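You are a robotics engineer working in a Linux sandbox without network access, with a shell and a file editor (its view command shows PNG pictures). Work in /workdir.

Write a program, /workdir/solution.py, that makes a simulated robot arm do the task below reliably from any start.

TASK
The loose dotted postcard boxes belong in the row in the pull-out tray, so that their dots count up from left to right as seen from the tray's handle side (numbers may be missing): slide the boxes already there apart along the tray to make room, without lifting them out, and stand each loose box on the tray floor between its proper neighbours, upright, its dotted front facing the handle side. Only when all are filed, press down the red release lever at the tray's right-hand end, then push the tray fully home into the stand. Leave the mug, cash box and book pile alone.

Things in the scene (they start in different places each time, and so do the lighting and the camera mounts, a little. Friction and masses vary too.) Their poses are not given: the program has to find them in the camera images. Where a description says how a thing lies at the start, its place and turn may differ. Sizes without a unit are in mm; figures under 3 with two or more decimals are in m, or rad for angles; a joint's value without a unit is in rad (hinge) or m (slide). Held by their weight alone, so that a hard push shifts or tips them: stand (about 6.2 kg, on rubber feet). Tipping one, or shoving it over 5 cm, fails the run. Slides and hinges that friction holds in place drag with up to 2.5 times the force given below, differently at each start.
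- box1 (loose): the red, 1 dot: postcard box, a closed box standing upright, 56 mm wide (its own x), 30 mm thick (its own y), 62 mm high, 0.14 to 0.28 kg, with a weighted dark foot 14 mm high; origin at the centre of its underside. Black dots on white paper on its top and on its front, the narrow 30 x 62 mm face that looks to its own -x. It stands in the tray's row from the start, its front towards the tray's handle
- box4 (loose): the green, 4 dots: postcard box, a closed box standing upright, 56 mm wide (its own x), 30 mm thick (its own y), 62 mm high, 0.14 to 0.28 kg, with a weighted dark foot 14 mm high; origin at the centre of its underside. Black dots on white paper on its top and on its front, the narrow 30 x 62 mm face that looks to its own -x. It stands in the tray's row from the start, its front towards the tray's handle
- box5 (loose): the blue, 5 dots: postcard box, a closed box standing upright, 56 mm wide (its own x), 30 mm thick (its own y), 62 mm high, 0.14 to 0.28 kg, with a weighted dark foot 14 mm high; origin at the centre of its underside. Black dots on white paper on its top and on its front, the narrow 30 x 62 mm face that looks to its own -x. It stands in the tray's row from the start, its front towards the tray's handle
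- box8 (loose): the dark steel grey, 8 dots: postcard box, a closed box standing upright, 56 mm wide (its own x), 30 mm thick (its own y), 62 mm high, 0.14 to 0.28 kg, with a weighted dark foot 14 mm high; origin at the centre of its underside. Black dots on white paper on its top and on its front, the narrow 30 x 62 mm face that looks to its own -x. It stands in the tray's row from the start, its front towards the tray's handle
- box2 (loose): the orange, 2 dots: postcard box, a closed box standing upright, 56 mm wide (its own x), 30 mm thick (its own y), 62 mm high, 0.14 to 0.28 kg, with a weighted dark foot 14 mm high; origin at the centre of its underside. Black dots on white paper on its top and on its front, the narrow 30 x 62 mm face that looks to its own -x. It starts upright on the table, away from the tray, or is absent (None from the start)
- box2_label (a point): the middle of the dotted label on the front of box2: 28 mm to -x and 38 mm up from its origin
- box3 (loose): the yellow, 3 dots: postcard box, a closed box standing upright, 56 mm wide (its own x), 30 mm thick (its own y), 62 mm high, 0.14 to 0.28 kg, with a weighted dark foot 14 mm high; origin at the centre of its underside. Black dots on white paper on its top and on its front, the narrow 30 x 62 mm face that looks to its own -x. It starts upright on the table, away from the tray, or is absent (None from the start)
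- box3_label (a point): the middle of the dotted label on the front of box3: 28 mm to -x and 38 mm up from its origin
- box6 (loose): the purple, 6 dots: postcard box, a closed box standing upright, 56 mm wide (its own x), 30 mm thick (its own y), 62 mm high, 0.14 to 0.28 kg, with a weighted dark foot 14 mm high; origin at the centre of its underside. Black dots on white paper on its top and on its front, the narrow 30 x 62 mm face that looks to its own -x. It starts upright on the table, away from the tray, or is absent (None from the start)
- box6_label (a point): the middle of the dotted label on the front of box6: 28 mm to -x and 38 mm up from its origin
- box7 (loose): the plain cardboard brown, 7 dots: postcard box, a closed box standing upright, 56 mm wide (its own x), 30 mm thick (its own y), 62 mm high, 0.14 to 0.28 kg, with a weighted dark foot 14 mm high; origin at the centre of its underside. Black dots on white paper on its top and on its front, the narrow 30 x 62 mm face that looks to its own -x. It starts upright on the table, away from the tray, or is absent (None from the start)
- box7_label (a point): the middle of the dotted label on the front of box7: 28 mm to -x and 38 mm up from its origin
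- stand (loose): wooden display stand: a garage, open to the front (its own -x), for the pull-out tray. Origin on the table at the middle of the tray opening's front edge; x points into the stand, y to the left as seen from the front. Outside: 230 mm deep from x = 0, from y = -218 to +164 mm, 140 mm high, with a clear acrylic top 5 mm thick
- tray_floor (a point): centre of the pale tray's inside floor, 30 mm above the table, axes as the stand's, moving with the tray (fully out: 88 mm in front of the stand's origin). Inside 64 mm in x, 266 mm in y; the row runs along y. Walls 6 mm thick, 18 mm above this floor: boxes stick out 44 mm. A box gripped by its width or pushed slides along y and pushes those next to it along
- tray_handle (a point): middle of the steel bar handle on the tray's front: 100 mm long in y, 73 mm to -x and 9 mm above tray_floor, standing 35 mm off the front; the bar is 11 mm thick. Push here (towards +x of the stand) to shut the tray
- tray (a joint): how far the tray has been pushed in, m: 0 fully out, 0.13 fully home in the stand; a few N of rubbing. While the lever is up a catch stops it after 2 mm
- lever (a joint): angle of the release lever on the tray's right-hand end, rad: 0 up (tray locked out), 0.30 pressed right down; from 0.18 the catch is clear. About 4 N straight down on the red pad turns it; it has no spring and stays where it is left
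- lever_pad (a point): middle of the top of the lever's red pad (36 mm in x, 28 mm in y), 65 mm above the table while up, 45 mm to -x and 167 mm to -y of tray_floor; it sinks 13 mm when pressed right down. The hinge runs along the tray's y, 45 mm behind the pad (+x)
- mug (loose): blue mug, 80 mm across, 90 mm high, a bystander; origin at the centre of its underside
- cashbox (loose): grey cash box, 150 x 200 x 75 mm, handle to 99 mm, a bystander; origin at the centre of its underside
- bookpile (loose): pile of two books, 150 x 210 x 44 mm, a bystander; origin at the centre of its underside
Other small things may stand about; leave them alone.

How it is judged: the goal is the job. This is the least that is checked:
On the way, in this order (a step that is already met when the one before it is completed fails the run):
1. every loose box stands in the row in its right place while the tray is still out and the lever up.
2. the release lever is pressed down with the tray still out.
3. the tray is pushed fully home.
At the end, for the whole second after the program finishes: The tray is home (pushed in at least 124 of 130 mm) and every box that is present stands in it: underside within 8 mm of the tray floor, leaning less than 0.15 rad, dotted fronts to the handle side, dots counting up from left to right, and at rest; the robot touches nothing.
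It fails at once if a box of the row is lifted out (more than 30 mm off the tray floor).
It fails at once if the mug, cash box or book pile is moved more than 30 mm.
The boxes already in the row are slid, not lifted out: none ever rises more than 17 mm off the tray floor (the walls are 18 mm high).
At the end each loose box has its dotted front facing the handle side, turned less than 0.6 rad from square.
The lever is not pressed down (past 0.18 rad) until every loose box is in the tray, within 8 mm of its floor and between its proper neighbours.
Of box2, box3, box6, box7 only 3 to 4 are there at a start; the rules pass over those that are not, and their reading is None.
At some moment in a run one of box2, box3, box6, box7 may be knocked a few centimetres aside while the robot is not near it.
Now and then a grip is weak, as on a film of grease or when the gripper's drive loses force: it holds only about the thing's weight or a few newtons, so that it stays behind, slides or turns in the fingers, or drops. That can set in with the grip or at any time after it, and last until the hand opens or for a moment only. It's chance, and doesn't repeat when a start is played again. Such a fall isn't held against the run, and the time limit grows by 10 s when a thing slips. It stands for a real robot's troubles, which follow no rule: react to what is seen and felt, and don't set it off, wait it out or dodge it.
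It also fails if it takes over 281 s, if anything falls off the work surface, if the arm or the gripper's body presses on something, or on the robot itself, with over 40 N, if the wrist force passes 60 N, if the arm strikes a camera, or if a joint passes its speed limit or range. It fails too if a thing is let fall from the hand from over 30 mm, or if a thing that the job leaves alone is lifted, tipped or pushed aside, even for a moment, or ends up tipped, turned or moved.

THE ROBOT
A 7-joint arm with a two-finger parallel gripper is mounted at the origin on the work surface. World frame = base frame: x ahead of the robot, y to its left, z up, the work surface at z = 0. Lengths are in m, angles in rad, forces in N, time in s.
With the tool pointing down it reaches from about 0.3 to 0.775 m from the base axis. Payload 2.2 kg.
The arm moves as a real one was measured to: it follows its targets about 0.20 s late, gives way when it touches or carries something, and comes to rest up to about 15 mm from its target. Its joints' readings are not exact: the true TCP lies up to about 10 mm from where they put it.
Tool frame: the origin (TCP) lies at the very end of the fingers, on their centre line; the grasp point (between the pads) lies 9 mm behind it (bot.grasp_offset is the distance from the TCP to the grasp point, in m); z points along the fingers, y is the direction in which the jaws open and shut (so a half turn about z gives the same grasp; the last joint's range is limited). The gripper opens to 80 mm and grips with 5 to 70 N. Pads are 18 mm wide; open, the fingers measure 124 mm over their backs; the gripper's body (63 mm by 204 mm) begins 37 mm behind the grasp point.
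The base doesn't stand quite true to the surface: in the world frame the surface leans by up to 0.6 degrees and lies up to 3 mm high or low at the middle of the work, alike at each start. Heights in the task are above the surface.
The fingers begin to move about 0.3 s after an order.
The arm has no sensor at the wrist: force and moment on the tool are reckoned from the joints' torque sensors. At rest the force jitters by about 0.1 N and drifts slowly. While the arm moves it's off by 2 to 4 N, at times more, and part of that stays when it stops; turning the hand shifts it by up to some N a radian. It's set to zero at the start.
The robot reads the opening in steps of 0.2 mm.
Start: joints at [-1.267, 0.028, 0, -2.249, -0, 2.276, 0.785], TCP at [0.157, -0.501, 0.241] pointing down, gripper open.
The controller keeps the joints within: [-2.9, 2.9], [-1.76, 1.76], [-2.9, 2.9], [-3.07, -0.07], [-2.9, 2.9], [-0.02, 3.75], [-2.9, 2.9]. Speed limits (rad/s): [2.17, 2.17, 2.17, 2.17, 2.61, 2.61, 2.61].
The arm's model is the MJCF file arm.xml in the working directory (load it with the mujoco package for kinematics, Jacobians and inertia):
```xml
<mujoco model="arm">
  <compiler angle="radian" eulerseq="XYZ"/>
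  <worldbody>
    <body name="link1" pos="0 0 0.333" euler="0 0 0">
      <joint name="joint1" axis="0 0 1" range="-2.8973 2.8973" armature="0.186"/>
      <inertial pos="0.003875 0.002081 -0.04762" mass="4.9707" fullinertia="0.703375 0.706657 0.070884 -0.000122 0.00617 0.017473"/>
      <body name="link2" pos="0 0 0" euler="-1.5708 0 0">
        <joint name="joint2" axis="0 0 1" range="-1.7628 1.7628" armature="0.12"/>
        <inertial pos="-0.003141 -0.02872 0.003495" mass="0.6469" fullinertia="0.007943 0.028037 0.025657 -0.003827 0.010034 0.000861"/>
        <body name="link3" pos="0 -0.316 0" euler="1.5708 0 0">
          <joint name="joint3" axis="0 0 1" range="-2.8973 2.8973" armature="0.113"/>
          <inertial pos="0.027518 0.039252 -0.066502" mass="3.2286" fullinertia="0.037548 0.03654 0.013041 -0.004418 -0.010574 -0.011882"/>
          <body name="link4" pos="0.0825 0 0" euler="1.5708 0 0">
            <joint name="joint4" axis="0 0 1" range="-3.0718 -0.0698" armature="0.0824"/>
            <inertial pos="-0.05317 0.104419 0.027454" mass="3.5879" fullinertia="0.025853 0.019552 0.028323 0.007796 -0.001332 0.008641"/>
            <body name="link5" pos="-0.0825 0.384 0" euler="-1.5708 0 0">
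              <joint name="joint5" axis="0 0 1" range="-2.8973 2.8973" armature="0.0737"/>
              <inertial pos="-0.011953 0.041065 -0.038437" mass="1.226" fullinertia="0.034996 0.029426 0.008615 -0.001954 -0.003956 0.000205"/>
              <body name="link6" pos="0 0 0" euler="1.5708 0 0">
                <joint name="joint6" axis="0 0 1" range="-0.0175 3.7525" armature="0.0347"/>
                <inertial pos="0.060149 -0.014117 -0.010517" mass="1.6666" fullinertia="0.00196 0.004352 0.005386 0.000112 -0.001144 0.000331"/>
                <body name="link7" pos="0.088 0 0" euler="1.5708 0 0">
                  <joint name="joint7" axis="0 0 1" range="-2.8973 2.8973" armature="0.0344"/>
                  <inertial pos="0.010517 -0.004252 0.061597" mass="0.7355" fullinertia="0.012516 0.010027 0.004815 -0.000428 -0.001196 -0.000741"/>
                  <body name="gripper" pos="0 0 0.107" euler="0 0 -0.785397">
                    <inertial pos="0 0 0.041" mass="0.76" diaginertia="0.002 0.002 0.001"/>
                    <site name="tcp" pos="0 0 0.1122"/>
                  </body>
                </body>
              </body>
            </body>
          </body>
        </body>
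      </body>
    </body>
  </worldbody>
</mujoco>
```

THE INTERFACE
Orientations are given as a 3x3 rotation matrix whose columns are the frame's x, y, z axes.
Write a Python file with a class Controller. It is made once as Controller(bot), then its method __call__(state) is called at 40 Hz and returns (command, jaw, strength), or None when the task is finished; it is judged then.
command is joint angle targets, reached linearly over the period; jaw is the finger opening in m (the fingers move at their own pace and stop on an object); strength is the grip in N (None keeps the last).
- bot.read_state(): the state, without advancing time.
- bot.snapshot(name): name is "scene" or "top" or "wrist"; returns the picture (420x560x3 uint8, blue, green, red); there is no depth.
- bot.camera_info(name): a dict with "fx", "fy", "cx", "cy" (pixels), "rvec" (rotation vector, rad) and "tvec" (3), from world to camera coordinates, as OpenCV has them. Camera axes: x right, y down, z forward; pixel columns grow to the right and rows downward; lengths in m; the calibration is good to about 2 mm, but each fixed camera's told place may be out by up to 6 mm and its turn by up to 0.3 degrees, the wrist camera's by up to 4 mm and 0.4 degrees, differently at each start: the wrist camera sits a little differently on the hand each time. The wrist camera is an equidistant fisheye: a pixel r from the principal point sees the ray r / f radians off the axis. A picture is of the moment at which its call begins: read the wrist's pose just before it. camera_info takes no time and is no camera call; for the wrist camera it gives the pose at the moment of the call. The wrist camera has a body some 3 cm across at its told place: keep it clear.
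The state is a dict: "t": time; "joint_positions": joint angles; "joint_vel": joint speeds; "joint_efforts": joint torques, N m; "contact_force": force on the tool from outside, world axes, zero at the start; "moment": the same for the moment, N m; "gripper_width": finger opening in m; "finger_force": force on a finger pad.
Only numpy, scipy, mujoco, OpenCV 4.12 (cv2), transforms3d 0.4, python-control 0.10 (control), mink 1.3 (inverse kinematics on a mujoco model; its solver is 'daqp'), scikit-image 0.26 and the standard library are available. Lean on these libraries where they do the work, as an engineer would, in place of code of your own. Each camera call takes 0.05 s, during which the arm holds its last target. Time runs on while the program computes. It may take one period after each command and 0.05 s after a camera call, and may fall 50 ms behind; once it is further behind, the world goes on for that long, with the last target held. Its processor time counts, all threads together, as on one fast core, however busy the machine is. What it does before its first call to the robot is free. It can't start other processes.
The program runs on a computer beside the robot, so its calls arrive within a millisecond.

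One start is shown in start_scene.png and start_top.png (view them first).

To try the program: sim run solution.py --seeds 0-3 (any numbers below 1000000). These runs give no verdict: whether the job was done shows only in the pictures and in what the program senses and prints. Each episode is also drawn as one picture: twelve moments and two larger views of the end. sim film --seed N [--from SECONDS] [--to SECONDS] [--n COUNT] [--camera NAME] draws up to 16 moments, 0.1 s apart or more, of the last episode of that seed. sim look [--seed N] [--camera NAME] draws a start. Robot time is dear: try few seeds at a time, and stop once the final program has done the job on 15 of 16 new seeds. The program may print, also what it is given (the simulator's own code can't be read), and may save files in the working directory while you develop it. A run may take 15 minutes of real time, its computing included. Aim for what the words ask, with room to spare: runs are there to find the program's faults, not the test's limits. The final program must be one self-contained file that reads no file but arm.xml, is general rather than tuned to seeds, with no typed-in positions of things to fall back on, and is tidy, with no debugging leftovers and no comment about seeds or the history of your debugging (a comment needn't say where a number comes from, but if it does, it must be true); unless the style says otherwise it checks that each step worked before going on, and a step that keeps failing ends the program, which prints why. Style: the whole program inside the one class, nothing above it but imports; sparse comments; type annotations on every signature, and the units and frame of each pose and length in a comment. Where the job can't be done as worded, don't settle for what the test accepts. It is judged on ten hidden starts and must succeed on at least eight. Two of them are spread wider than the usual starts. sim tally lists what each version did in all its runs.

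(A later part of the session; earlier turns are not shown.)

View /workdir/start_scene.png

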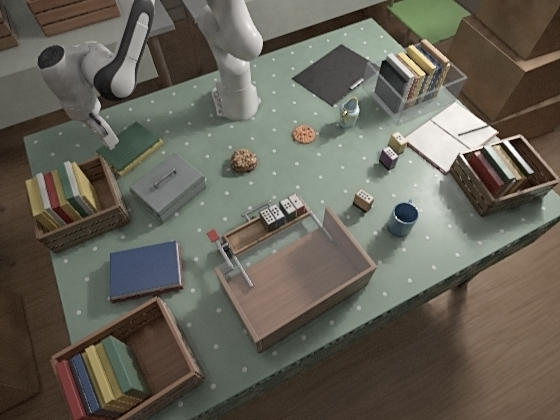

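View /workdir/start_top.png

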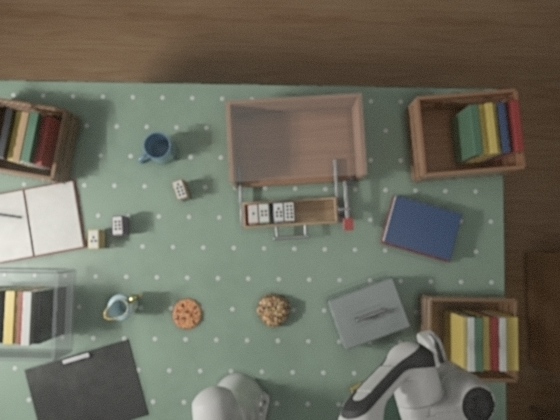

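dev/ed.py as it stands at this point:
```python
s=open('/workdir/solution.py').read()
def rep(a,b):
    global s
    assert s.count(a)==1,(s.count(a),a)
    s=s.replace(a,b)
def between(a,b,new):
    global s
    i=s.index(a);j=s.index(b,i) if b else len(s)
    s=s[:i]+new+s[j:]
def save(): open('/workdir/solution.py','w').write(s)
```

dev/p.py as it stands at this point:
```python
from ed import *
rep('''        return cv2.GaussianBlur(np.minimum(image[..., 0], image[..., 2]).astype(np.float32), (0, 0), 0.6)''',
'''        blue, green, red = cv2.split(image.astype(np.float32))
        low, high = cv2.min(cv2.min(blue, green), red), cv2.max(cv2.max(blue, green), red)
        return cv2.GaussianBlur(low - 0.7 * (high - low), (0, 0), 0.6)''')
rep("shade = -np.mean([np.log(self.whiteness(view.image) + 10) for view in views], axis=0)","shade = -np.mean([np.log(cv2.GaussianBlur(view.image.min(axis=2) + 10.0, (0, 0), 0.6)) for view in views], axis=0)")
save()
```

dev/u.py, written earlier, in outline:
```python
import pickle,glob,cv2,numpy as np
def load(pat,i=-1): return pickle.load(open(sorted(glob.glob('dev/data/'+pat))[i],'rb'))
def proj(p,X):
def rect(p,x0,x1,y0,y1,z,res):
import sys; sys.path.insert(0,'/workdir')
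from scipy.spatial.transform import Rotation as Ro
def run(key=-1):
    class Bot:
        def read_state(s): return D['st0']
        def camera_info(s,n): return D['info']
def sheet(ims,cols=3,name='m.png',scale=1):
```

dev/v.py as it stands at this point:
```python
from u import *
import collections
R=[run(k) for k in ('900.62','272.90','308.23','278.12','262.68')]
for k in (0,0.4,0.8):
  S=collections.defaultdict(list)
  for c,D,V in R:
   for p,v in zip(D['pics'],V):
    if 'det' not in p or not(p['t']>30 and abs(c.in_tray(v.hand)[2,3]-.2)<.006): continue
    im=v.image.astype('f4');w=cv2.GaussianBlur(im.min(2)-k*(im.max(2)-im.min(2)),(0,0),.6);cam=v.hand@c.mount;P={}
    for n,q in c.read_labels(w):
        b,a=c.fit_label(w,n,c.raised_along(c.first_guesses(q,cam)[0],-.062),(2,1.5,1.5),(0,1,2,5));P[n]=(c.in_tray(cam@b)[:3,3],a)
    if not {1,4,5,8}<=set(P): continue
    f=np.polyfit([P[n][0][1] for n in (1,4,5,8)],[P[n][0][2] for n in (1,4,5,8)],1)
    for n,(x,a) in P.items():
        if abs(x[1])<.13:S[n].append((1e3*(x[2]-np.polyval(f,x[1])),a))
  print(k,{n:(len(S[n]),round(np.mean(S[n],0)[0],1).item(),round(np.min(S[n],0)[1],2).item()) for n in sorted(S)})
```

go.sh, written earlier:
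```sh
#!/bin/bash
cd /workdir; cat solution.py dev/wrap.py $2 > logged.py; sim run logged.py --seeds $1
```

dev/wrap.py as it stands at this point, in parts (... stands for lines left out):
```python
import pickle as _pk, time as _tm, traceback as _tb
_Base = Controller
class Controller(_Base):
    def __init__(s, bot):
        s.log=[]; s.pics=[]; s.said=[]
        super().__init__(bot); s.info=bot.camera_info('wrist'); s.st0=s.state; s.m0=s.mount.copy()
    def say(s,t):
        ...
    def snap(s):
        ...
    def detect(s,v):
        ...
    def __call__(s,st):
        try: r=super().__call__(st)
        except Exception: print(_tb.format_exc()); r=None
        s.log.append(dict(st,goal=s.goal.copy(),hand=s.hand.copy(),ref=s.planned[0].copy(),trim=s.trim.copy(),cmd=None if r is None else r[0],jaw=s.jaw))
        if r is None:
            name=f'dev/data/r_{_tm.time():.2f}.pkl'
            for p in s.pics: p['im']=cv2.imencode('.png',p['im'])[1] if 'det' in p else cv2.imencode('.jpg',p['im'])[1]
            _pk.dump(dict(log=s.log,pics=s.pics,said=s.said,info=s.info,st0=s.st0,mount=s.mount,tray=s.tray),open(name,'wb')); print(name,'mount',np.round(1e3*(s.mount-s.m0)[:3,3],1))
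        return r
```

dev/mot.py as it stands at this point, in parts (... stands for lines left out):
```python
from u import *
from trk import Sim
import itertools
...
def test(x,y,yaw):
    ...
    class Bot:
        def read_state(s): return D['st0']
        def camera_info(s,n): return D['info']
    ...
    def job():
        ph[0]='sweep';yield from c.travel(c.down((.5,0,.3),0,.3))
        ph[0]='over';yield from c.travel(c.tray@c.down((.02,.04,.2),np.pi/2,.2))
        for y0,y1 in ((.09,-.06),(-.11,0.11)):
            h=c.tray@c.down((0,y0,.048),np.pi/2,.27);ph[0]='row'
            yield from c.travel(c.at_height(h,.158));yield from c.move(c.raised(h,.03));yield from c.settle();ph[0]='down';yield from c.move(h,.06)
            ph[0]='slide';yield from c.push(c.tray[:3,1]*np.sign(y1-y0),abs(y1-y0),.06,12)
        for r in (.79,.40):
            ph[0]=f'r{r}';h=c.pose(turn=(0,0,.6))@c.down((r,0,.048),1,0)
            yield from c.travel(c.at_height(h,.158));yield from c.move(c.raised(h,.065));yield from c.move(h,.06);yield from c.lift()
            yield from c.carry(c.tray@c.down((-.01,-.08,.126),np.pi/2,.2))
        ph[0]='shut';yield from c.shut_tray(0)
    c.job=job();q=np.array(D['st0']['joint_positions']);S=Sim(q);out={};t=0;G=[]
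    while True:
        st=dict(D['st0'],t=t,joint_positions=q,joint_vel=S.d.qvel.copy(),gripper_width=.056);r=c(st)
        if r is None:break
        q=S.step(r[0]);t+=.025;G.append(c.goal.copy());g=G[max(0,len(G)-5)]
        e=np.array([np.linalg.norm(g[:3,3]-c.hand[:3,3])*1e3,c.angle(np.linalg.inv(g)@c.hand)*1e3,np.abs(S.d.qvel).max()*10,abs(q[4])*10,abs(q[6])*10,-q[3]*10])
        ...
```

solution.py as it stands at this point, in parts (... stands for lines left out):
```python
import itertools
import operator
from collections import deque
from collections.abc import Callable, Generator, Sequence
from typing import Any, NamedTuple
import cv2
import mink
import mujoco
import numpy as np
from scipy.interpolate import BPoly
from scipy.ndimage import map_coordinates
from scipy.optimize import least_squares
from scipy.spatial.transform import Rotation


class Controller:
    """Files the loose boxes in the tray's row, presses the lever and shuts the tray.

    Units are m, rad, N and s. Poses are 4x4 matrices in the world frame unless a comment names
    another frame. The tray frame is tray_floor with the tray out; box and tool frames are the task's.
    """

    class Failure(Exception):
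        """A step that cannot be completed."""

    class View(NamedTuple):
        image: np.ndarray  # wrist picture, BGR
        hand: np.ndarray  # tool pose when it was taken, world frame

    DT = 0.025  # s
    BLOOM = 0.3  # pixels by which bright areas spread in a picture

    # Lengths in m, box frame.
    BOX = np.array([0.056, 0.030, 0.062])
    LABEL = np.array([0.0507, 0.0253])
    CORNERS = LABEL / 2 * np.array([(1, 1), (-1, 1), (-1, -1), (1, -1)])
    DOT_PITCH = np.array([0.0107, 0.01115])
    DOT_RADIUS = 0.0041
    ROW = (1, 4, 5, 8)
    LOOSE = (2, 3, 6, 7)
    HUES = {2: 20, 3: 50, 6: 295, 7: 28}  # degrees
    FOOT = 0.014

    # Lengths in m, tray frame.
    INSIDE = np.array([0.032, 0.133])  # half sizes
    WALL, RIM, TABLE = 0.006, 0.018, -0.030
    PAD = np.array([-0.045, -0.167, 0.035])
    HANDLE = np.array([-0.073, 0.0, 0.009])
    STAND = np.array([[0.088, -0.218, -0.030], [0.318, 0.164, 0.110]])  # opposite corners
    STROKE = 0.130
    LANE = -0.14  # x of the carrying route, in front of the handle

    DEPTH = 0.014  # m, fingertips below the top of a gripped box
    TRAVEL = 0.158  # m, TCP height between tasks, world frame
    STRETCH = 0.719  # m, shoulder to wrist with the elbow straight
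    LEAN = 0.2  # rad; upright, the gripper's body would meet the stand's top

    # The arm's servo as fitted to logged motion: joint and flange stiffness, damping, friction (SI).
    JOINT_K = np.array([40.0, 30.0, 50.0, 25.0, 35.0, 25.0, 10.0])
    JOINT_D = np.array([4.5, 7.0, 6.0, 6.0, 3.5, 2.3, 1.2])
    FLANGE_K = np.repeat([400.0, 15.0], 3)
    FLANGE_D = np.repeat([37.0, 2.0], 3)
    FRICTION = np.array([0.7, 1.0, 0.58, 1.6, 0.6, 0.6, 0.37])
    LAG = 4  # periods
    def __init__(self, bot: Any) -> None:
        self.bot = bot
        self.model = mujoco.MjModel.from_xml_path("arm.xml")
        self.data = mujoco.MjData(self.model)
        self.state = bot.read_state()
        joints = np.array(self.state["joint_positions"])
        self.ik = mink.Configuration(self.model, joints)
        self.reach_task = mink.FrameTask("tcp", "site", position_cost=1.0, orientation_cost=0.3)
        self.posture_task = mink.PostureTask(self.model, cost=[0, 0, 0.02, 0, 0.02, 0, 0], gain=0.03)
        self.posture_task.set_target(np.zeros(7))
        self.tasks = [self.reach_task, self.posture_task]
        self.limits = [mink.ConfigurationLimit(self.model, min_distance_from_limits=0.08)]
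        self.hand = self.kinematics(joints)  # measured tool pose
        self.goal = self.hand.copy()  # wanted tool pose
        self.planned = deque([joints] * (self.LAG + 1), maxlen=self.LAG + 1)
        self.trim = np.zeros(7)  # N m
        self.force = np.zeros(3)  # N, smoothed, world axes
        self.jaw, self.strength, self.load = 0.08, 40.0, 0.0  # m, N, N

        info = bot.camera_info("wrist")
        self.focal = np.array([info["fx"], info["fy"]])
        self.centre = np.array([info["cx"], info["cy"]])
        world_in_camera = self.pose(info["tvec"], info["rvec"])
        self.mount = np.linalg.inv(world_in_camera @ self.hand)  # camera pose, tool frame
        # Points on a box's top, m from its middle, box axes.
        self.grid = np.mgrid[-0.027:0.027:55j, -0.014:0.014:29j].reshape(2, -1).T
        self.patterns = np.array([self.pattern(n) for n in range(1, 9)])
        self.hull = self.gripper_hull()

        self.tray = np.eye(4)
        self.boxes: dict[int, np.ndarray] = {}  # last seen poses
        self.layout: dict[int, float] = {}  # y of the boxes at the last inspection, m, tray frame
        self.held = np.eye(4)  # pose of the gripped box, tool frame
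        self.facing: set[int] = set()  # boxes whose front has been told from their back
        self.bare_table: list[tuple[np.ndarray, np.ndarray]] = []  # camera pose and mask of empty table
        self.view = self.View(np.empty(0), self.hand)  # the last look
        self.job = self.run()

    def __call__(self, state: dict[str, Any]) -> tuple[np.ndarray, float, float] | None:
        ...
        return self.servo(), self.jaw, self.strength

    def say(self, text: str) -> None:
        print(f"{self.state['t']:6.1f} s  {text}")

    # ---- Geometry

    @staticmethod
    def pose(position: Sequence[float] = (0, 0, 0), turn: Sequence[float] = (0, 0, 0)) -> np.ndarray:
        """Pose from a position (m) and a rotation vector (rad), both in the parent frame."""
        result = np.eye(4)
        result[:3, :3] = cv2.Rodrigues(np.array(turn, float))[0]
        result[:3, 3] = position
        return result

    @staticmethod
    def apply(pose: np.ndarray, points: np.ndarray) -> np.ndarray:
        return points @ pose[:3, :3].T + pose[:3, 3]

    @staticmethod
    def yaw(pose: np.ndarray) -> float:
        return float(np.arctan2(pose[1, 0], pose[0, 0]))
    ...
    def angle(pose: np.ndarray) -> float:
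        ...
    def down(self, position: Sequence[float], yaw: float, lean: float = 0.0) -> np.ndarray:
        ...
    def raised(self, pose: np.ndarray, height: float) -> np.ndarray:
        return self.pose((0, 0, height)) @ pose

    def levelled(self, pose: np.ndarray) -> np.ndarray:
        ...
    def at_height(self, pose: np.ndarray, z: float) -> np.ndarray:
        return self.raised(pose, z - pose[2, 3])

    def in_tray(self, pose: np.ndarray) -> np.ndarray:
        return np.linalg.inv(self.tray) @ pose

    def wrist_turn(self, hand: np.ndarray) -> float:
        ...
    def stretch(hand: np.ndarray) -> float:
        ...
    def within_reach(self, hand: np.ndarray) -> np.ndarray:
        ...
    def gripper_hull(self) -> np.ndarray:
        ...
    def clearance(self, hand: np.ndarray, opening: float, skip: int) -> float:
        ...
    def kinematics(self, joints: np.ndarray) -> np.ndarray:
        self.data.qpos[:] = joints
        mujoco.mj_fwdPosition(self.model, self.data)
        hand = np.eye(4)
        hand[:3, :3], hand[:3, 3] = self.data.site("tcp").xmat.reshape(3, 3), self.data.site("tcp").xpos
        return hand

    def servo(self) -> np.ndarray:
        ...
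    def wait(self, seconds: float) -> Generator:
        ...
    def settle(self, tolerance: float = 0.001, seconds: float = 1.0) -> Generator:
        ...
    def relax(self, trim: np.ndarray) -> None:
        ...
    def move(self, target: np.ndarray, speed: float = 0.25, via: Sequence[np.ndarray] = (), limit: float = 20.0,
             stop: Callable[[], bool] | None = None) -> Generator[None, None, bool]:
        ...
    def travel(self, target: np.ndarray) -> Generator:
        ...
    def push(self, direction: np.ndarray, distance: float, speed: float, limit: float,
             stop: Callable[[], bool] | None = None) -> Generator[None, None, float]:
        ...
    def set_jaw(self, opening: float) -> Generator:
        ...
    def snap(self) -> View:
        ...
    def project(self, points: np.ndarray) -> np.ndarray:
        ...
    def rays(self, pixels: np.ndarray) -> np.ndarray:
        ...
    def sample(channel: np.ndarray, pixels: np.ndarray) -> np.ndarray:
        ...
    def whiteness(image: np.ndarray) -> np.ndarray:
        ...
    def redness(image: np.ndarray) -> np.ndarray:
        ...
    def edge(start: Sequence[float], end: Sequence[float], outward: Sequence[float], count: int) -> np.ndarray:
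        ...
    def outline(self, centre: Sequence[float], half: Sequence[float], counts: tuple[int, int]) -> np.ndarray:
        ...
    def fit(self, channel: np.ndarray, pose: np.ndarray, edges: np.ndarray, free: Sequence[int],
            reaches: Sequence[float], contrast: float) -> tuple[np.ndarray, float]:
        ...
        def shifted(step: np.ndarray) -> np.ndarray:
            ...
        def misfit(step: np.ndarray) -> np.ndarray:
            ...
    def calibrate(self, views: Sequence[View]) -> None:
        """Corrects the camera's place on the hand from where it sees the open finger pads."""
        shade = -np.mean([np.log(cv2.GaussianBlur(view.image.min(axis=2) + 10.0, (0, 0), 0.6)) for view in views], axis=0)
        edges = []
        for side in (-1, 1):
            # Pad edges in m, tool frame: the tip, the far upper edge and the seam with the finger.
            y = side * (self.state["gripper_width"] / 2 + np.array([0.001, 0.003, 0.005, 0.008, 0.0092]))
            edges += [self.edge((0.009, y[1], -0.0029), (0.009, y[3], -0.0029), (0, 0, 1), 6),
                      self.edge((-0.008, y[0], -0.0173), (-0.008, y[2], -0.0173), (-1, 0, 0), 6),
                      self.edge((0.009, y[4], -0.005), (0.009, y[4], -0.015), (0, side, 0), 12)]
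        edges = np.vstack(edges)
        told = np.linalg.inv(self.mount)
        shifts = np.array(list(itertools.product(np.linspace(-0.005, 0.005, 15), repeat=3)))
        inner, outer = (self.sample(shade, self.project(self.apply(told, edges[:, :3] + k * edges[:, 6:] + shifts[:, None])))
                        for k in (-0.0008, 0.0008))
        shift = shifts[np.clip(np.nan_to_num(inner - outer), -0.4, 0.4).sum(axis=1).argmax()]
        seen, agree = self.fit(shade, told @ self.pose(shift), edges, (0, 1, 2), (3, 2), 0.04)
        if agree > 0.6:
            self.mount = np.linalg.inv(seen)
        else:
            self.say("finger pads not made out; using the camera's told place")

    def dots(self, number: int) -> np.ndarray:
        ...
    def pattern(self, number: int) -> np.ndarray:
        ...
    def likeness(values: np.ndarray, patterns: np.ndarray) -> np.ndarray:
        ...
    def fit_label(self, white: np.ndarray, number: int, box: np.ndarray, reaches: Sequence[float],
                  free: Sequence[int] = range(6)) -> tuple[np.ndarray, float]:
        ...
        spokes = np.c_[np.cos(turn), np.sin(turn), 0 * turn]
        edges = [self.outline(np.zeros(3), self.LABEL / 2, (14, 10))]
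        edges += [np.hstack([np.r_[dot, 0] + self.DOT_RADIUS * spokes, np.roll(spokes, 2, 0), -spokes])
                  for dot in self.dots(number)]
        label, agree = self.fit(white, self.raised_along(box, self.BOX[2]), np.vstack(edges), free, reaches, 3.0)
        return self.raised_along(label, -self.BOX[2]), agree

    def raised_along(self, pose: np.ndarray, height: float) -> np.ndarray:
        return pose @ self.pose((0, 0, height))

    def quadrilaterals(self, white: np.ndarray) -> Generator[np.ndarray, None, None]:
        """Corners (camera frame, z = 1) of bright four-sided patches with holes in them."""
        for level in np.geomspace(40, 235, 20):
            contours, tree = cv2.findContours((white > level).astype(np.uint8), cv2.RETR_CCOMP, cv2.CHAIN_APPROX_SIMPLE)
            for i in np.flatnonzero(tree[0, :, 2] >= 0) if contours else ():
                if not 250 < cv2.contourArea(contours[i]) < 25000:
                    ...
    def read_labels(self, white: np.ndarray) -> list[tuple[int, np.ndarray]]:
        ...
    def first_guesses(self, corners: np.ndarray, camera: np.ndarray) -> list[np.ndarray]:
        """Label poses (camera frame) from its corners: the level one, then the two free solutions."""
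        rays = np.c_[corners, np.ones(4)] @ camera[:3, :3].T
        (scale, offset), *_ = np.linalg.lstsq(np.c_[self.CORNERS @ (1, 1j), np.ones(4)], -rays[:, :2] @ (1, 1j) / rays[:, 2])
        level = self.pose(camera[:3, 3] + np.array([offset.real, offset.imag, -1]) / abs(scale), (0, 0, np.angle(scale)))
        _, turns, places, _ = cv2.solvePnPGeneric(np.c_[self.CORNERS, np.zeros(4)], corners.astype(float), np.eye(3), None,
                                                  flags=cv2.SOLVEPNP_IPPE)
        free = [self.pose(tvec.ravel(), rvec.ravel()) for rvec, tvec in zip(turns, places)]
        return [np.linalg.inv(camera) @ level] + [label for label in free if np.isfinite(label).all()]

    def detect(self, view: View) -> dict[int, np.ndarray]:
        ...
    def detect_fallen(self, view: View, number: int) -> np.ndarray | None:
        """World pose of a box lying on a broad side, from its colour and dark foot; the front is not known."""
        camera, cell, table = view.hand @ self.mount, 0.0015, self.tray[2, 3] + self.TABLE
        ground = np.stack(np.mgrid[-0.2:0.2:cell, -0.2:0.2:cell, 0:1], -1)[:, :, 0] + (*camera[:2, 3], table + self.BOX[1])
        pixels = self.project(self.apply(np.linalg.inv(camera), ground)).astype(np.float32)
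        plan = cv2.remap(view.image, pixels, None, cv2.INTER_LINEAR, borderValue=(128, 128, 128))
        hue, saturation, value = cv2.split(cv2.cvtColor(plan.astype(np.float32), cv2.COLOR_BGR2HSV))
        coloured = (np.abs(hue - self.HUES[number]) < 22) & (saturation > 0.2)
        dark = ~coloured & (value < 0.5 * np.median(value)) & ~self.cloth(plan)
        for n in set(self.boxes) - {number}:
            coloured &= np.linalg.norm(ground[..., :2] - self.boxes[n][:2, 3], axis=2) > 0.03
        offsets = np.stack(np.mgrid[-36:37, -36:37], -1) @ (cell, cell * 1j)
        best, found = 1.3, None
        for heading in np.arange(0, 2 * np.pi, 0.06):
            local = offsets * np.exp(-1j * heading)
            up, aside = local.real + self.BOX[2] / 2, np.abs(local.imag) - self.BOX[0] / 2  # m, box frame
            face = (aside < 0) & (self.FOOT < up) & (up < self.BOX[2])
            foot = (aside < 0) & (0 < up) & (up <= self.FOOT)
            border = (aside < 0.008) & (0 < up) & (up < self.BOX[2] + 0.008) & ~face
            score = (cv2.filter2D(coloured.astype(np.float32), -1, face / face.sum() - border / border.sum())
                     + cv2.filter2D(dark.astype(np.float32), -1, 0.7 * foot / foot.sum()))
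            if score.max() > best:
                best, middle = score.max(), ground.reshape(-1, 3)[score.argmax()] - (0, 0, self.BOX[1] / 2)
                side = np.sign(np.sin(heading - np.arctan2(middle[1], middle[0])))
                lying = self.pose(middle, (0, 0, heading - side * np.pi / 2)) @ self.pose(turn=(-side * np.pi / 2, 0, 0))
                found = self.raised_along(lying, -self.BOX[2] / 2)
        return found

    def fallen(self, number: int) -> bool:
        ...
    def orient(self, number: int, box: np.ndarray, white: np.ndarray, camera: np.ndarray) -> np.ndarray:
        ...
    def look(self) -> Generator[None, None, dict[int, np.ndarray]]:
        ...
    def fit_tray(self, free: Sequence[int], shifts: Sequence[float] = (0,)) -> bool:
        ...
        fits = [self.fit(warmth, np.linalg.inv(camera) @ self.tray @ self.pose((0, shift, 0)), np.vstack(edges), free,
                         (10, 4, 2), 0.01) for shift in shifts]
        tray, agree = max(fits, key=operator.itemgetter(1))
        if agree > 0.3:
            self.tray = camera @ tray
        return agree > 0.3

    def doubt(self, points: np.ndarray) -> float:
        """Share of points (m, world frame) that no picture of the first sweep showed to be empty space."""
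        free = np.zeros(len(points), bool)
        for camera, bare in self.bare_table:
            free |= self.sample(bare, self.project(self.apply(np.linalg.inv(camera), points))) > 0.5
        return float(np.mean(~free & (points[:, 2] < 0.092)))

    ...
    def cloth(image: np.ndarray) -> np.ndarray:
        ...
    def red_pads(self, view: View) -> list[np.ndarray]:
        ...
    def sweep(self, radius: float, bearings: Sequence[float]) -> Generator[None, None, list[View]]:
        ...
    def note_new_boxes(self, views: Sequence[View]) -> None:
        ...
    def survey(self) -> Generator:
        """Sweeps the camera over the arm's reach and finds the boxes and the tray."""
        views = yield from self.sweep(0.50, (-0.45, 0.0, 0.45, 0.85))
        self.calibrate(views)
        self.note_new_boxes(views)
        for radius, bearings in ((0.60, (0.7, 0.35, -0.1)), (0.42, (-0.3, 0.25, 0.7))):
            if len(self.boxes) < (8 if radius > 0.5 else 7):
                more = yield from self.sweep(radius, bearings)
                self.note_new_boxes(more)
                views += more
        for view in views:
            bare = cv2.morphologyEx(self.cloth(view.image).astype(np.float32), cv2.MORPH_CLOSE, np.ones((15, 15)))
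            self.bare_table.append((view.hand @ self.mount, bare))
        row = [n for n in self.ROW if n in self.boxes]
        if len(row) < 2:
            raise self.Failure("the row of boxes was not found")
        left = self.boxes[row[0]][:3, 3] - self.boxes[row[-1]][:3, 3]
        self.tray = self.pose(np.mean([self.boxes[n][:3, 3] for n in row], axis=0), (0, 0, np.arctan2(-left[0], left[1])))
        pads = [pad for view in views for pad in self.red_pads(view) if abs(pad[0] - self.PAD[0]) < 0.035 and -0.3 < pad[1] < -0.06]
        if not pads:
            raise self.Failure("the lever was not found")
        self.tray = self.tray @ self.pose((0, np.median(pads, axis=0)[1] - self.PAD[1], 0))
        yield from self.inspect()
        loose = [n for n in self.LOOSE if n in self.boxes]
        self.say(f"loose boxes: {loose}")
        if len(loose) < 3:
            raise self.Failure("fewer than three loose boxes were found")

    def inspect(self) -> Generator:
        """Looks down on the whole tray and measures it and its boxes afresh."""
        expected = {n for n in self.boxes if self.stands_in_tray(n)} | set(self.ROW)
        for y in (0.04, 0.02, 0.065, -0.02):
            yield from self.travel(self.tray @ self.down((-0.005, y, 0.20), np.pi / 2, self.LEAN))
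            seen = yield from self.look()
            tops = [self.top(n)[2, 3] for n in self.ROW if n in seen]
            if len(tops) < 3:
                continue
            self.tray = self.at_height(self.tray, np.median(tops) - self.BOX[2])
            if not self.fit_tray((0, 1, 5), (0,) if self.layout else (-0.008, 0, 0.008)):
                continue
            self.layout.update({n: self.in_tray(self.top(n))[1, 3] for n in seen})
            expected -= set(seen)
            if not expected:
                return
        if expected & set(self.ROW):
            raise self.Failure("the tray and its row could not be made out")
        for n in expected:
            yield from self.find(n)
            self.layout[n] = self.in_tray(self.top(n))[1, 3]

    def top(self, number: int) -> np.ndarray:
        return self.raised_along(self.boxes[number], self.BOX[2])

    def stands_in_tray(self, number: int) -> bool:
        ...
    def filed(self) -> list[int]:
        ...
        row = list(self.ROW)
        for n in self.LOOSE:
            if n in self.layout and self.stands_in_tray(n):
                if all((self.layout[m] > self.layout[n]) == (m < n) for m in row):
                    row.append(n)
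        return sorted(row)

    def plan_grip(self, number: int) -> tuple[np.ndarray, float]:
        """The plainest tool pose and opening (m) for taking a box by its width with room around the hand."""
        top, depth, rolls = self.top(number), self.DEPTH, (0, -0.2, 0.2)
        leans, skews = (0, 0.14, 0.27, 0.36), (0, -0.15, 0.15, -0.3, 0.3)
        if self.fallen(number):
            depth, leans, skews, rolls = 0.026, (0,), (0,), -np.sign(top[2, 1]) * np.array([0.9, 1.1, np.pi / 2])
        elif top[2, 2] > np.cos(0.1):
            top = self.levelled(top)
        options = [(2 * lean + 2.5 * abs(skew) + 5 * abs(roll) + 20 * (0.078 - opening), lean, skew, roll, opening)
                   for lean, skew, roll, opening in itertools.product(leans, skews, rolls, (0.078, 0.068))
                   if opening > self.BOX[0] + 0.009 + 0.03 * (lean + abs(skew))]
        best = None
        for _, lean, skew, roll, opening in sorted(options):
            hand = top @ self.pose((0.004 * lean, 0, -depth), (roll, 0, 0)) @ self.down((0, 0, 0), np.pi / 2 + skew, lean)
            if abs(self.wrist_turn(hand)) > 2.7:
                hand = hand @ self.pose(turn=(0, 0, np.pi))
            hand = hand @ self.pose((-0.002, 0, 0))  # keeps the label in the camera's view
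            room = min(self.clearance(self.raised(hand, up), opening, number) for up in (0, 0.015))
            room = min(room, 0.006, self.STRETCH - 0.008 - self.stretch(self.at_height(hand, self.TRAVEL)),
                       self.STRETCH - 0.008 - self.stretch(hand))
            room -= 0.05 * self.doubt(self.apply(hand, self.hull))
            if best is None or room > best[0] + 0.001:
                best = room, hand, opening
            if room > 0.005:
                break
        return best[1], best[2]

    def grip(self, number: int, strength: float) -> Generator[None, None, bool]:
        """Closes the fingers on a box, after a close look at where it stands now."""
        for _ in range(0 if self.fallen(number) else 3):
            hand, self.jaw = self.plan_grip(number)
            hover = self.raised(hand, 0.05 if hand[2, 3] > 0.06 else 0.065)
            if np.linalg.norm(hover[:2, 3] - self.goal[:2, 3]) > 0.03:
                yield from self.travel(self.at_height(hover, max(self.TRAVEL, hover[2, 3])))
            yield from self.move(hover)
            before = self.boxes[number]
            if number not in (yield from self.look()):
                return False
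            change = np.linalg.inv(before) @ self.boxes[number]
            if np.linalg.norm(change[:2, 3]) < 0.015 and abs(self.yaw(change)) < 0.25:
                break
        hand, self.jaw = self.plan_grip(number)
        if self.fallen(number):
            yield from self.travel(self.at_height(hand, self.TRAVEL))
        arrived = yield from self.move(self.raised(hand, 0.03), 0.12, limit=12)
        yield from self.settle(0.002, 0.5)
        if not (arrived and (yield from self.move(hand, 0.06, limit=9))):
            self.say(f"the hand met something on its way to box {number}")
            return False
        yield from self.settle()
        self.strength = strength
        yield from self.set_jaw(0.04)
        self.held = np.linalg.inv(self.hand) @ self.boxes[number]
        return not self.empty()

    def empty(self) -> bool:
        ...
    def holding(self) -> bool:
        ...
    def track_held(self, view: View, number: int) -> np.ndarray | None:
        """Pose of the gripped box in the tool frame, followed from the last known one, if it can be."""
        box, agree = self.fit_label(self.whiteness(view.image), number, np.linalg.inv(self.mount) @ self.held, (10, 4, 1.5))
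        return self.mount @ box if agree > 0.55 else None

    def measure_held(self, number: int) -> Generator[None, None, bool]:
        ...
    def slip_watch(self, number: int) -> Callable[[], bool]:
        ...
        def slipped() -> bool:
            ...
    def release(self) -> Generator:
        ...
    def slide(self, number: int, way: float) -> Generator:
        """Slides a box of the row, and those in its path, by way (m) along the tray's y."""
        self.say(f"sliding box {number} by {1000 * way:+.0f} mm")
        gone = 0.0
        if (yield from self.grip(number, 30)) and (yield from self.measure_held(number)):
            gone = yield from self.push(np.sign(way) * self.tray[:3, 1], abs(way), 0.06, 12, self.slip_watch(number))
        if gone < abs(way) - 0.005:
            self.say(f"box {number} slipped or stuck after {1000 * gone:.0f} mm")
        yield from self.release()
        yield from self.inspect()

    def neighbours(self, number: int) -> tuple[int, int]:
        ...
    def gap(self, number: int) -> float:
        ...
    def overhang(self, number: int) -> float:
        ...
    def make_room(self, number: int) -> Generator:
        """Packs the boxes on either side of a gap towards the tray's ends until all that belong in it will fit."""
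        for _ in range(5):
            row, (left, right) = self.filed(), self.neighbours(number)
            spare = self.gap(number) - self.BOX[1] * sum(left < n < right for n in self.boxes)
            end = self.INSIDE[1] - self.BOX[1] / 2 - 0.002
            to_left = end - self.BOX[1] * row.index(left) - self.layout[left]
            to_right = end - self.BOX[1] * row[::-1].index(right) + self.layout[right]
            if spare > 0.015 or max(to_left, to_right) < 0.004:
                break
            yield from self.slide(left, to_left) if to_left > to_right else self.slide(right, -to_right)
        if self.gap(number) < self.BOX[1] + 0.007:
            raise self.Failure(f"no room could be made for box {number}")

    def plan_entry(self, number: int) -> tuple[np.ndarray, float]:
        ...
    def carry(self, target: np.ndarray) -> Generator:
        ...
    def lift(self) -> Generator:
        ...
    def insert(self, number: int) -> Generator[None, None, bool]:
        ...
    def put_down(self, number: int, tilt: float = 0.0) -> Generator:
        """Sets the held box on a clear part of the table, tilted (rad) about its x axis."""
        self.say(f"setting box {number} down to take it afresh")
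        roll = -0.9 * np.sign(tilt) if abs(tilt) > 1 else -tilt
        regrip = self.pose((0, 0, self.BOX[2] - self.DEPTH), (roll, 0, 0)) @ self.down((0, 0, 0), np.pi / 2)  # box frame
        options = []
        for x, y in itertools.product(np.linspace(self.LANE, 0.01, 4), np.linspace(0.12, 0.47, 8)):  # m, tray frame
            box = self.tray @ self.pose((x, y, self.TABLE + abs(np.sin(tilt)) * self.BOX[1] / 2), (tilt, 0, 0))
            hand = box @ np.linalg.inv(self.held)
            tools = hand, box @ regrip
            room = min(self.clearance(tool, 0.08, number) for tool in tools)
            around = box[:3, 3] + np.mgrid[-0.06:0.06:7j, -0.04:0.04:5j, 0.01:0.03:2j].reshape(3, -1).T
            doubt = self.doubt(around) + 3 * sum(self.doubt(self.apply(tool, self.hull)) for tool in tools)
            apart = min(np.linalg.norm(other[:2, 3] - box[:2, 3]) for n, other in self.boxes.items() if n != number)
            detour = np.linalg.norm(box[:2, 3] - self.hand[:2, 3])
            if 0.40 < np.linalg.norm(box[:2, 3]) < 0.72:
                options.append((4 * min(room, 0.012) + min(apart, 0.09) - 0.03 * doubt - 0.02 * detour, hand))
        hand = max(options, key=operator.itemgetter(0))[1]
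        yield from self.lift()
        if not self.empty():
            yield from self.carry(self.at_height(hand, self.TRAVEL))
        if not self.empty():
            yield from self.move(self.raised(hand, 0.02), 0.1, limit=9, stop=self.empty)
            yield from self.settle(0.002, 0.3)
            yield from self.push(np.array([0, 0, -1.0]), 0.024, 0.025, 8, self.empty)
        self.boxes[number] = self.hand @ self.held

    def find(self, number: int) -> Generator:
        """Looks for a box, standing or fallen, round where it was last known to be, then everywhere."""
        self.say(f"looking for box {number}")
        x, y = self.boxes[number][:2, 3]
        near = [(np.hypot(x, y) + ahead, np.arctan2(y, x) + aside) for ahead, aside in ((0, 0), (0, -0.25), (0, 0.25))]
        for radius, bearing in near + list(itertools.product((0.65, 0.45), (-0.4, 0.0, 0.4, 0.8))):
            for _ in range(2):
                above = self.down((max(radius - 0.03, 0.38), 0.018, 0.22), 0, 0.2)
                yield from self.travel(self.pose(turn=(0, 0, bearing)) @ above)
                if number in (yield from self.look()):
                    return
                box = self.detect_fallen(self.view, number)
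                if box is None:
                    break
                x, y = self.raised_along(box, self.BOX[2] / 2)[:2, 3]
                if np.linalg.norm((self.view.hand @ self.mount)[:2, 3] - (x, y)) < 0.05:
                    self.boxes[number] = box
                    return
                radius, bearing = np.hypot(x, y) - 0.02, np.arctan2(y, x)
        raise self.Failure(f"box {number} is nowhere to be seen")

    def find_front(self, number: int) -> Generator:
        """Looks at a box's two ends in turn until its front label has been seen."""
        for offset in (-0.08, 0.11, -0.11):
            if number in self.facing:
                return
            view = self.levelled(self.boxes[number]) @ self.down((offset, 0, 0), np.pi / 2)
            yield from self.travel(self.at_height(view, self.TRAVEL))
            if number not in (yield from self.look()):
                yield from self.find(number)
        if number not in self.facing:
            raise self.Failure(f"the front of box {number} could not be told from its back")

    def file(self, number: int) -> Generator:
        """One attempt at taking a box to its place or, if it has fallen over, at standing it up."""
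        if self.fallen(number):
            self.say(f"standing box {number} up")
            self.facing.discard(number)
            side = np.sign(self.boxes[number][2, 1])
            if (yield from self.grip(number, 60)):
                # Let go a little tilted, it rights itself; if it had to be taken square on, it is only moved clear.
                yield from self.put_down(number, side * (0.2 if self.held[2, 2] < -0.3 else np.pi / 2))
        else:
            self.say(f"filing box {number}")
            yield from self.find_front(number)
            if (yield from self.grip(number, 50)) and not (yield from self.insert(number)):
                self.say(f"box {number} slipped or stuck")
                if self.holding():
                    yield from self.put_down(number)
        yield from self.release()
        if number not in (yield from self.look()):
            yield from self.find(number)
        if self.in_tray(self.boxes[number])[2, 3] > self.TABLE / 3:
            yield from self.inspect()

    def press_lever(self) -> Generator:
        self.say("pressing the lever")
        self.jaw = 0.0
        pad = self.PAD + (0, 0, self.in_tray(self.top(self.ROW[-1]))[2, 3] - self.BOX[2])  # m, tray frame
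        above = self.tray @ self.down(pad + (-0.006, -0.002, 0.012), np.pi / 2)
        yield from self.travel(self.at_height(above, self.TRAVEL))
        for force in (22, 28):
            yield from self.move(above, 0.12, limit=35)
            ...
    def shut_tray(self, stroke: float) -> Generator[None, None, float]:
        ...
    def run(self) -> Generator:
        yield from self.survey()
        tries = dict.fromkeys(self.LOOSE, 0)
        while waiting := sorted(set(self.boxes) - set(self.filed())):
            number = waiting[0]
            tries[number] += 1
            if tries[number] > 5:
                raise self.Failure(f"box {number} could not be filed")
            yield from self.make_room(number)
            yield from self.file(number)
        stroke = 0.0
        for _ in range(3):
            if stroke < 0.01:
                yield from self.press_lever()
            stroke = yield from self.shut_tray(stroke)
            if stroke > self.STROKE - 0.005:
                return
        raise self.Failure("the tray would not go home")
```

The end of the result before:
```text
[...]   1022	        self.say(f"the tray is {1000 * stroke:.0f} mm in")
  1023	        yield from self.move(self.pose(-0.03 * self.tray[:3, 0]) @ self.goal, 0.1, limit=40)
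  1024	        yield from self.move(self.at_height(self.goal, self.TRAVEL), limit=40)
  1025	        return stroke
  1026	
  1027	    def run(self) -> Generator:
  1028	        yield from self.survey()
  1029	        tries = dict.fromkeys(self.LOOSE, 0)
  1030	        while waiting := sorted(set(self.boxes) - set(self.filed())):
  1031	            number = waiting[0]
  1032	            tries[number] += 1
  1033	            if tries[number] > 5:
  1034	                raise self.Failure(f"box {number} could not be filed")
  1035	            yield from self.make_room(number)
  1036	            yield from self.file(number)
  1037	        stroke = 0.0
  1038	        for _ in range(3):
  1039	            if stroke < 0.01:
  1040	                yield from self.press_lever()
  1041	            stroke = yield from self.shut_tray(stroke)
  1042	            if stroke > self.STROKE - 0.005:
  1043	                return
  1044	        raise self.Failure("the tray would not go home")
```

```bash
cd /workdir; cat > dev/p.py <<'E'
from ed import *
import ed
between("    @staticmethod\n    def angle(","    def down(","")
rep('''    def raised_along(self, pose: np.ndarray, height: float) -> np.ndarray:
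        return pose @ self.pose((0, 0, height))

''','')
rep('''        return self.pose((0, 0, height)) @ pose

''','''        """A pose shifted by height (m) along the world's z."""
        return self.pose((0, 0, height)) @ pose

    def raised_along(self, pose: np.ndarray, height: float) -> np.ndarray:
        """A pose shifted by height (m) along its own z."""
        return pose @ self.pose((0, 0, height))

''')
rep('''        return self.raised(pose, z - pose[2, 3])''','''        """A pose brought to height z (m, world frame)."""
        return self.raised(pose, z - pose[2, 3])''')
rep('''        return np.linalg.inv(self.tray) @ pose''','''        """A world pose expressed in the tray frame."""
        return np.linalg.inv(self.tray) @ pose''')
rep('''        return self.raised_along(self.boxes[number], self.BOX[2])

''','''        """World pose of the middle of a box's top."""
        return self.raised_along(self.boxes[number], self.BOX[2])

''')
rep('''        self.data.qpos[:] = joints
''','''        """Tool pose, world frame."""
        self.data.qpos[:] = joints
''')
rep('''    Units are m, rad, N and s. Poses are 4x4 matrices in the world frame unless a comment names
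    another frame. The tray frame is tray_floor with the tray out; box and tool frames are the task's.
''','''    Every length is in m and every angle in rad unless a comment says otherwise. Poses are 4x4 matrices,
    in the world frame unless a comment or in_tray() names another. The tray frame is tray_floor with the
    tray out; the box and tool frames are the task's. The steps are generators that yield once a period.
''')
rep('''    ROW = (1, 4, 5, 8)
    LOOSE = (2, 3, 6, 7)
    HUES = {2: 20, 3: 50, 6: 295, 7: 28}  # degrees
    FOOT = 0.014
''','''    FOOT = 0.014
''')
rep("    # Lengths in m, box frame.\n","    ROW = (1, 4, 5, 8)\n    LOOSE = (2, 3, 6, 7)\n    HUES = {2: 20, 3: 50, 6: 295, 7: 28}  # degrees\n\n    # Lengths in m, box frame.\n")
rep("# The arm's servo as fitted to logged motion: joint and flange stiffness, damping, friction (SI).","# Model of the arm's servo: stiffness and damping at the joints and the flange, joint friction (SI units).")
rep("        self.tray = np.eye(4)\n","        self.tray = np.eye(4)  # pose of the tray frame, world frame\n")
rep("# last seen poses","# last seen poses, world frame")
rep("# measured tool pose","# measured tool pose, world frame")
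rep("# wanted tool pose","# wanted tool pose, world frame")
rep("# camera pose and mask of empty table","# camera pose (world frame), mask of empty table")
rep('''        shade = -np.mean([np.log(cv2.GaussianBlur(view.image.min(axis=2) + 10.0, (0, 0), 0.6)) for view in views], axis=0)
''','''        shade = -np.mean([np.log(cv2.GaussianBlur(v.image.min(axis=2) + 10.0, (0, 0), 0.6)) for v in views], axis=0)
''')
rep('''        inner, outer = (self.sample(shade, self.project(self.apply(told, edges[:, :3] + k * edges[:, 6:] + shifts[:, None])))
                        for k in (-0.0008, 0.0008))
''','''        points, across = edges[:, :3] + shifts[:, None], 0.0008 * edges[:, 6:]
        inner, outer = (self.sample(shade, self.project(self.apply(told, points + k * across))) for k in (-1, 1))
''')
between("        rays = np.c_[corners, np.ones(4)]","        free = [self.pose(tvec",'''        rays = np.c_[corners, np.ones(4)] @ camera[:3, :3].T
        offset, scale = np.polynomial.polynomial.polyfit(self.CORNERS @ (1, 1j), rays[:, :2] @ (1, 1j) / -rays[:, 2], 1)
        middle = camera[:3, 3] + np.array([offset.real, offset.imag, -1]) / abs(scale)
        level = self.pose(middle, (0, 0, np.angle(scale)))
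        _, turns, places, _ = cv2.solvePnPGeneric(np.c_[self.CORNERS, np.zeros(4)], corners.astype(float), np.eye(3),
                                                  None, flags=cv2.SOLVEPNP_IPPE)
''')
rep('''        ground = np.stack(np.mgrid[-0.2:0.2:cell, -0.2:0.2:cell, 0:1], -1)[:, :, 0] + (*camera[:2, 3], table + self.BOX[1])
''','''        ground = np.stack(np.mgrid[-0.2:0.2:cell, -0.2:0.2:cell, 0:1], -1)[:, :, 0]
        ground += (*camera[:2, 3], table + self.BOX[1])  # m, world frame
''')
rep('''                lying = self.pose(middle, (0, 0, heading - side * np.pi / 2)) @ self.pose(turn=(-side * np.pi / 2, 0, 0))
''','''                quarter = -side * np.pi / 2
                lying = self.pose(middle, (0, 0, heading + quarter)) @ self.pose(turn=(quarter, 0, 0))
''')
between("    def doubt(","        free = np.zeros",'''    def doubt(self, points: np.ndarray, table: float) -> float:
        """Share of points (m, world frame) that are low over the table (z, m) and not known to be empty space."""
''')
rep("(points[:, 2] < 0.092)","(points[:, 2] < table + 0.092)")
rep('''        for radius, bearings in ((0.60, (0.7, 0.35, -0.1)), (0.42, (-0.3, 0.25, 0.7))):
            if len(self.boxes) < (8 if radius > 0.5 else 7):''','''        for enough, radius, bearings in ((8, 0.60, (0.7, 0.35, -0.1)), (7, 0.42, (-0.3, 0.25, 0.7))):
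            if len(self.boxes) < enough:''')
between("        row = [n for n in self.ROW if n in self.boxes]","        if not pads:",'''        tops = [self.top(n)[:3, 3] for n in self.ROW if n in self.boxes]
        if len(tops) < 2:
            raise self.Failure("the row of boxes was not found")
        left = tops[0] - tops[-1]
        self.tray = self.pose(np.mean(tops, axis=0) - (0, 0, self.BOX[2]), (0, 0, np.arctan2(-left[0], left[1])))
        pads = [pad for view in views for pad in self.red_pads(view)
                if abs(pad[0] - self.PAD[0]) < 0.035 and -0.3 < pad[1] < -0.06]
''')
between("    def plan_grip(","    def grip(",'''    def plan_grip(self, number: int) -> Grip:
        """The plainest way to take a box by its width that leaves room around the hand."""
        top, depth, rolls = self.top(number), self.DEPTH, (0, -0.2, 0.2)
        leans, skews = (0, 0.14, 0.27, 0.36), (0, -0.15, 0.15, -0.3, 0.3)
        table = min(self.boxes[number][2, 3], self.tray[2, 3] + self.TABLE + 0.004)  # m, world z
        if self.fallen(number):
            depth, leans, skews, rolls = 0.026, (0,), (0,), -np.sign(top[2, 1]) * np.array([0.9, 1.1, np.pi / 2])
        elif top[2, 2] > np.cos(0.1):
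            top = self.levelled(top)
        options = [(2 * lean + 2.5 * abs(skew) + 5 * abs(roll) + 20 * (0.078 - opening), lean, skew, roll, opening)
                   for lean, skew, roll, opening in itertools.product(leans, skews, rolls, (0.078, 0.068))
                   if opening > self.BOX[0] + 0.009 + 0.03 * (lean + abs(skew))]
        best = self.Grip(top, 0.0, -np.inf)
        for _, lean, skew, roll, opening in sorted(options):
            hand = top @ self.pose((0.004 * lean, 0, -depth), (roll, 0, 0))
            hand = hand @ self.down((0, 0, 0), np.pi / 2 + skew, lean)
            if abs(self.wrist_turn(hand)) > 2.7:
                hand = hand @ self.pose(turn=(0, 0, np.pi))
            hand = hand @ self.pose((-0.002, 0, 0))  # keeps the label in the camera's view
            reach = self.STRETCH - 0.008 - max(self.stretch(hand), self.stretch(self.at_height(hand, self.TRAVEL)))
            room = min(0.006, reach, *(self.clearance(self.raised(hand, up), opening, number) for up in (0, 0.015)))
            room -= 0.05 * self.doubt(self.apply(hand, self.hull), table)
            if room > best.room + 0.001:
                best = self.Grip(hand, opening, room)
            if room > 0.005:
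                break
        return best

''')
ed.s=ed.s.replace("hand, self.jaw = self.plan_grip(number)","hand, self.jaw, _ = self.plan_grip(number)")
rep("    DT = 0.025",'''    class Grip(NamedTuple):
        hand: np.ndarray  # tool pose, world frame
        opening: float  # m
        room: float  # m to spare around the hand

    DT = 0.025''')
rep('''        box, agree = self.fit_label(self.whiteness(view.image), number, np.linalg.inv(self.mount) @ self.held, (10, 4, 1.5))
''','''        before = np.linalg.inv(self.mount) @ self.held
        box, agree = self.fit_label(self.whiteness(view.image), number, before, (10, 4, 1.5))
''')
rep('''            yield from self.slide(left, to_left) if to_left > to_right else self.slide(right, -to_right)''','''            mover, way = (left, to_left) if to_left > to_right else (right, -to_right)
            yield from self.slide(mover, way)''')
rep("            doubt = self.doubt(around) + 3 * sum(self.doubt(self.apply(tool, self.hull)) for tool in tools)",
"            doubt = self.doubt(around, table) + 3 * sum(self.doubt(self.apply(t, self.hull), table) for t in tools)")
rep('''        regrip = self.pose((0, 0, self.BOX[2] - self.DEPTH), (roll, 0, 0)) @ self.down((0, 0, 0), np.pi / 2)  # box frame
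        options = []
''','''        # The grip that will follow, box frame.
        regrip = self.pose((0, 0, self.BOX[2] - self.DEPTH), (roll, 0, 0)) @ self.down((0, 0, 0), np.pi / 2)
        table, options = self.tray[2, 3] + self.TABLE, []
''')
rep('''        near = [(np.hypot(x, y) + ahead, np.arctan2(y, x) + aside) for ahead, aside in ((0, 0), (0, -0.25), (0, 0.25))]''','''        near = [(np.hypot(x, y), np.arctan2(y, x) + aside) for aside in (0, -0.25, 0.25)]''')
rep('''        if number not in self.facing:
            raise self.Failure(f"the front of box {number} could not be told from its back")
''','')
rep("        for offset in (-0.08, 0.11, -0.11):\n            if number in self.facing:","        for offset in (-0.08, 0.11, -0.11):  # m, box x\n            if number in self.facing or self.fallen(number):")
between("        if self.fallen(number):\n            self.say(f\"standing","        yield from self.release()\n        if number not in",'''        yield from self.find_front(number)
        if self.fallen(number):
            self.say(f"standing box {number} up")
            self.facing.discard(number)
            side = np.sign(self.boxes[number][2, 1])
            if (yield from self.grip(number, 60)):
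                # Let go a little tilted, it rights itself; if it had to be taken square on, it is only moved clear.
                yield from self.put_down(number, side * (0.2 if self.held[2, 2] < -0.3 else np.pi / 2))
        elif number not in self.facing:
            self.say(f"the front of box {number} is hidden")
            if (yield from self.grip(number, 50)):
                yield from self.put_down(number)
        else:
            self.say(f"filing box {number}")
            if (yield from self.grip(number, 50)) and not (yield from self.insert(number)):
                self.say(f"box {number} slipped or stuck")
                if self.holding():
                    yield from self.put_down(number)
''')
rep("        for y in (0.04, 0.02, 0.065, -0.02):","        for y in (0.04, 0.02, 0.065, -0.02):  # m, tray frame")
between("        tries = dict.fromkeys(","        stroke = 0.0\n",'''        tries = dict.fromkeys(self.boxes | dict.fromkeys(self.LOOSE), 0)
        while True:
            askew = [n for n in self.ROW if not self.stands_in_tray(n)]
            waiting = sorted(set(self.boxes) - set(self.filed()))
            if not askew + waiting:
                break
            free = (n for n in waiting if self.plan_grip(n).room > 0.002)
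            number = askew[0] if askew else next(free, waiting[0])
            tries[number] += 1
            if tries[number] > 6:
                raise self.Failure(f"box {number} could not be stood in its place")
            if askew:
                yield from self.slide(number, 0.0)
            else:
                yield from self.make_room(number)
                yield from self.file(number)
''')
rep("dict.fromkeys(self.boxes | dict.fromkeys(self.LOOSE), 0)","dict.fromkeys(self.ROW + self.LOOSE, 0)")
rep("            if stroke > self.STROKE - 0.005:\n                return\n","            if stroke > self.STROKE - 0.005:\n                yield from self.settle()\n                return\n")
save()
E
python dev/p.py; awk 'length>120{print FILENAME": "FNR}' solution.py
python - <<'E'
w=open('/workdir/dev/wrap.py').read()
w=w.replace("s.m0=s.mount.copy()","s.m0=s.mount.copy(); s.top0=bot.snapshot('top')")
w=w.replace("tray=s.tray),open","tray=s.tray,top0=s.top0,top1=s.bot.snapshot('top')),open")
open('/workdir/dev/wrap.py','w').write(w)
E
sed -i 's/c.angle(np.linalg.inv(g)@c.hand)/Ro.from_matrix((np.linalg.inv(g)@c.hand)[:3,:3]).magnitude()/' dev/mot.py
cat > dev/v.py <<'E'
from u import *
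c,D,V=run('272.90');m=D['mount']
bad=0
for p,v in zip(D['pics'],V):
    if 'det' in p:
        d=c.detect(v);c.boxes.update(d)
        if set(d)!=set(p['det']) or any(np.linalg.norm(d[n][:3,3]-p['det'][n][:3,3])>.004 for n in d): print(round(p['t'],1),sorted(d),sorted(p['det']))
E
python dev/v.py; time ./go.sh 100-103
```

```text
3.2 [1, 3, 4, 5, 6, 7, 8] [1, 3, 4, 5, 6, 7, 8]
4.5 [1, 2, 3, 4, 5, 6, 7, 8] [1, 2, 3, 4, 5, 6, 7, 8]
seed 100: ran (117.75 s, 4.78 s of it while the program computed)
  peaks (forces smoothed over 0.04 s; joint_speed as a share of its limit): {'wrist_N': 28.6, 'joint_speed': 0.51}
  printed:
       9.0 s  loose boxes: [2, 3, 6, 7]
       9.0 s  sliding box 4 by -108 mm
      19.0 s  filing box 2
      37.9 s  filing box 3
      54.5 s  sliding box 5 by +82 mm
      65.4 s  filing box 6
      82.4 s  filing box 7
     102.0 s  pressing the lever
     106.1 s  the pad sank 12 mm
     106.1 s  shutting the tray
     114.2 s  the tray is 129 mm in
     116.0 s  done
    dev/data/r_1799222425.77.pkl mount [ 2.4  1.1 -0.6]
seed 101: ran (122.94 s, 4.92 s of it while the program computed)
  peaks (forces smoothed over 0.04 s; joint_speed as a share of its limit): {'wrist_N': 30.09, 'joint_speed': 0.57}
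  printed:
       9.1 s  loose boxes: [2, 3, 6, 7]
       9.1 s  sliding box 4 by -136 mm
      21.0 s  filing box 2
      40.1 s  filing box 3
      59.3 s  sliding box 5 by +78 mm
      70.6 s  filing box 6
      88.5 s  filing box 7
     107.0 s  pressing the lever
     111.2 s  the pad sank 13 mm
     111.2 s  shutting the tray
     119.4 s  the tray is 130 mm in
     121.2 s  done
    dev/data/r_1799222390.14.pkl mount [1.4 0.2 0.3]
seed 102: ran (125.84 s, 5.17 s of it while the program computed)
  peaks (forces smoothed over 0.04 s; joint_speed as a share of its limit): {'wrist_N': 30.25, 'joint_speed': 0.51}
  printed:
       9.0 s  loose boxes: [2, 3, 6, 7]
       9.0 s  sliding box 4 by -97 mm
      19.2 s  filing box 2
      36.8 s  filing box 3
      53.1 s  sliding box 5 by +77 mm
      64.2 s  sliding box 8 by -8 mm
      74.9 s  filing box 6
      91.8 s  filing box 7
     109.6 s  pressing the lever
     114.2 s  the pad sank 12 mm
     114.2 s  shutting the tray
     122.2 s  the tray is 127 mm in
     124.1 s  done
    dev/data/r_1799222428.26.pkl mount [-1.5  1.3 -4.5]
seed 103: ran (124.44 s, 5.27 s of it while the program computed)
  peaks (forces smoothed over 0.04 s; joint_speed as a share of its limit): {'wrist_N': 29.76, 'joint_speed': 0.58}
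  printed:
       8.8 s  loose boxes: [2, 3, 6, 7]
       8.8 s  sliding box 1 by +77 mm
      20.4 s  filing box 2
      37.0 s  filing box 3
      52.8 s  sliding box 8 by -62 mm
      63.3 s  sliding box 5 by +20 mm
      72.3 s  filing box 6
      90.9 s  filing box 7
     108.0 s  pressing the lever
     112.6 s  the pad sank 14 mm
     112.6 s  shutting the tray
     120.7 s  the tray is 129 mm in
     122.6 s  done
    dev/data/r_1799222382.60.pkl mount [ 1.6 -1.1 -1.2]
seed 100 drawn, picture: /workdir/pics/film_30_100.png
seed 101 drawn, picture: /workdir/pics/film_30_101.png
seed 102 drawn, picture: /workdir/pics/film_30_102.png
seed 103 drawn, picture: /workdir/pics/film_30_103.png
4 run

real	3m42.400s
user	0m0.029s
sys	0m0.014s
```

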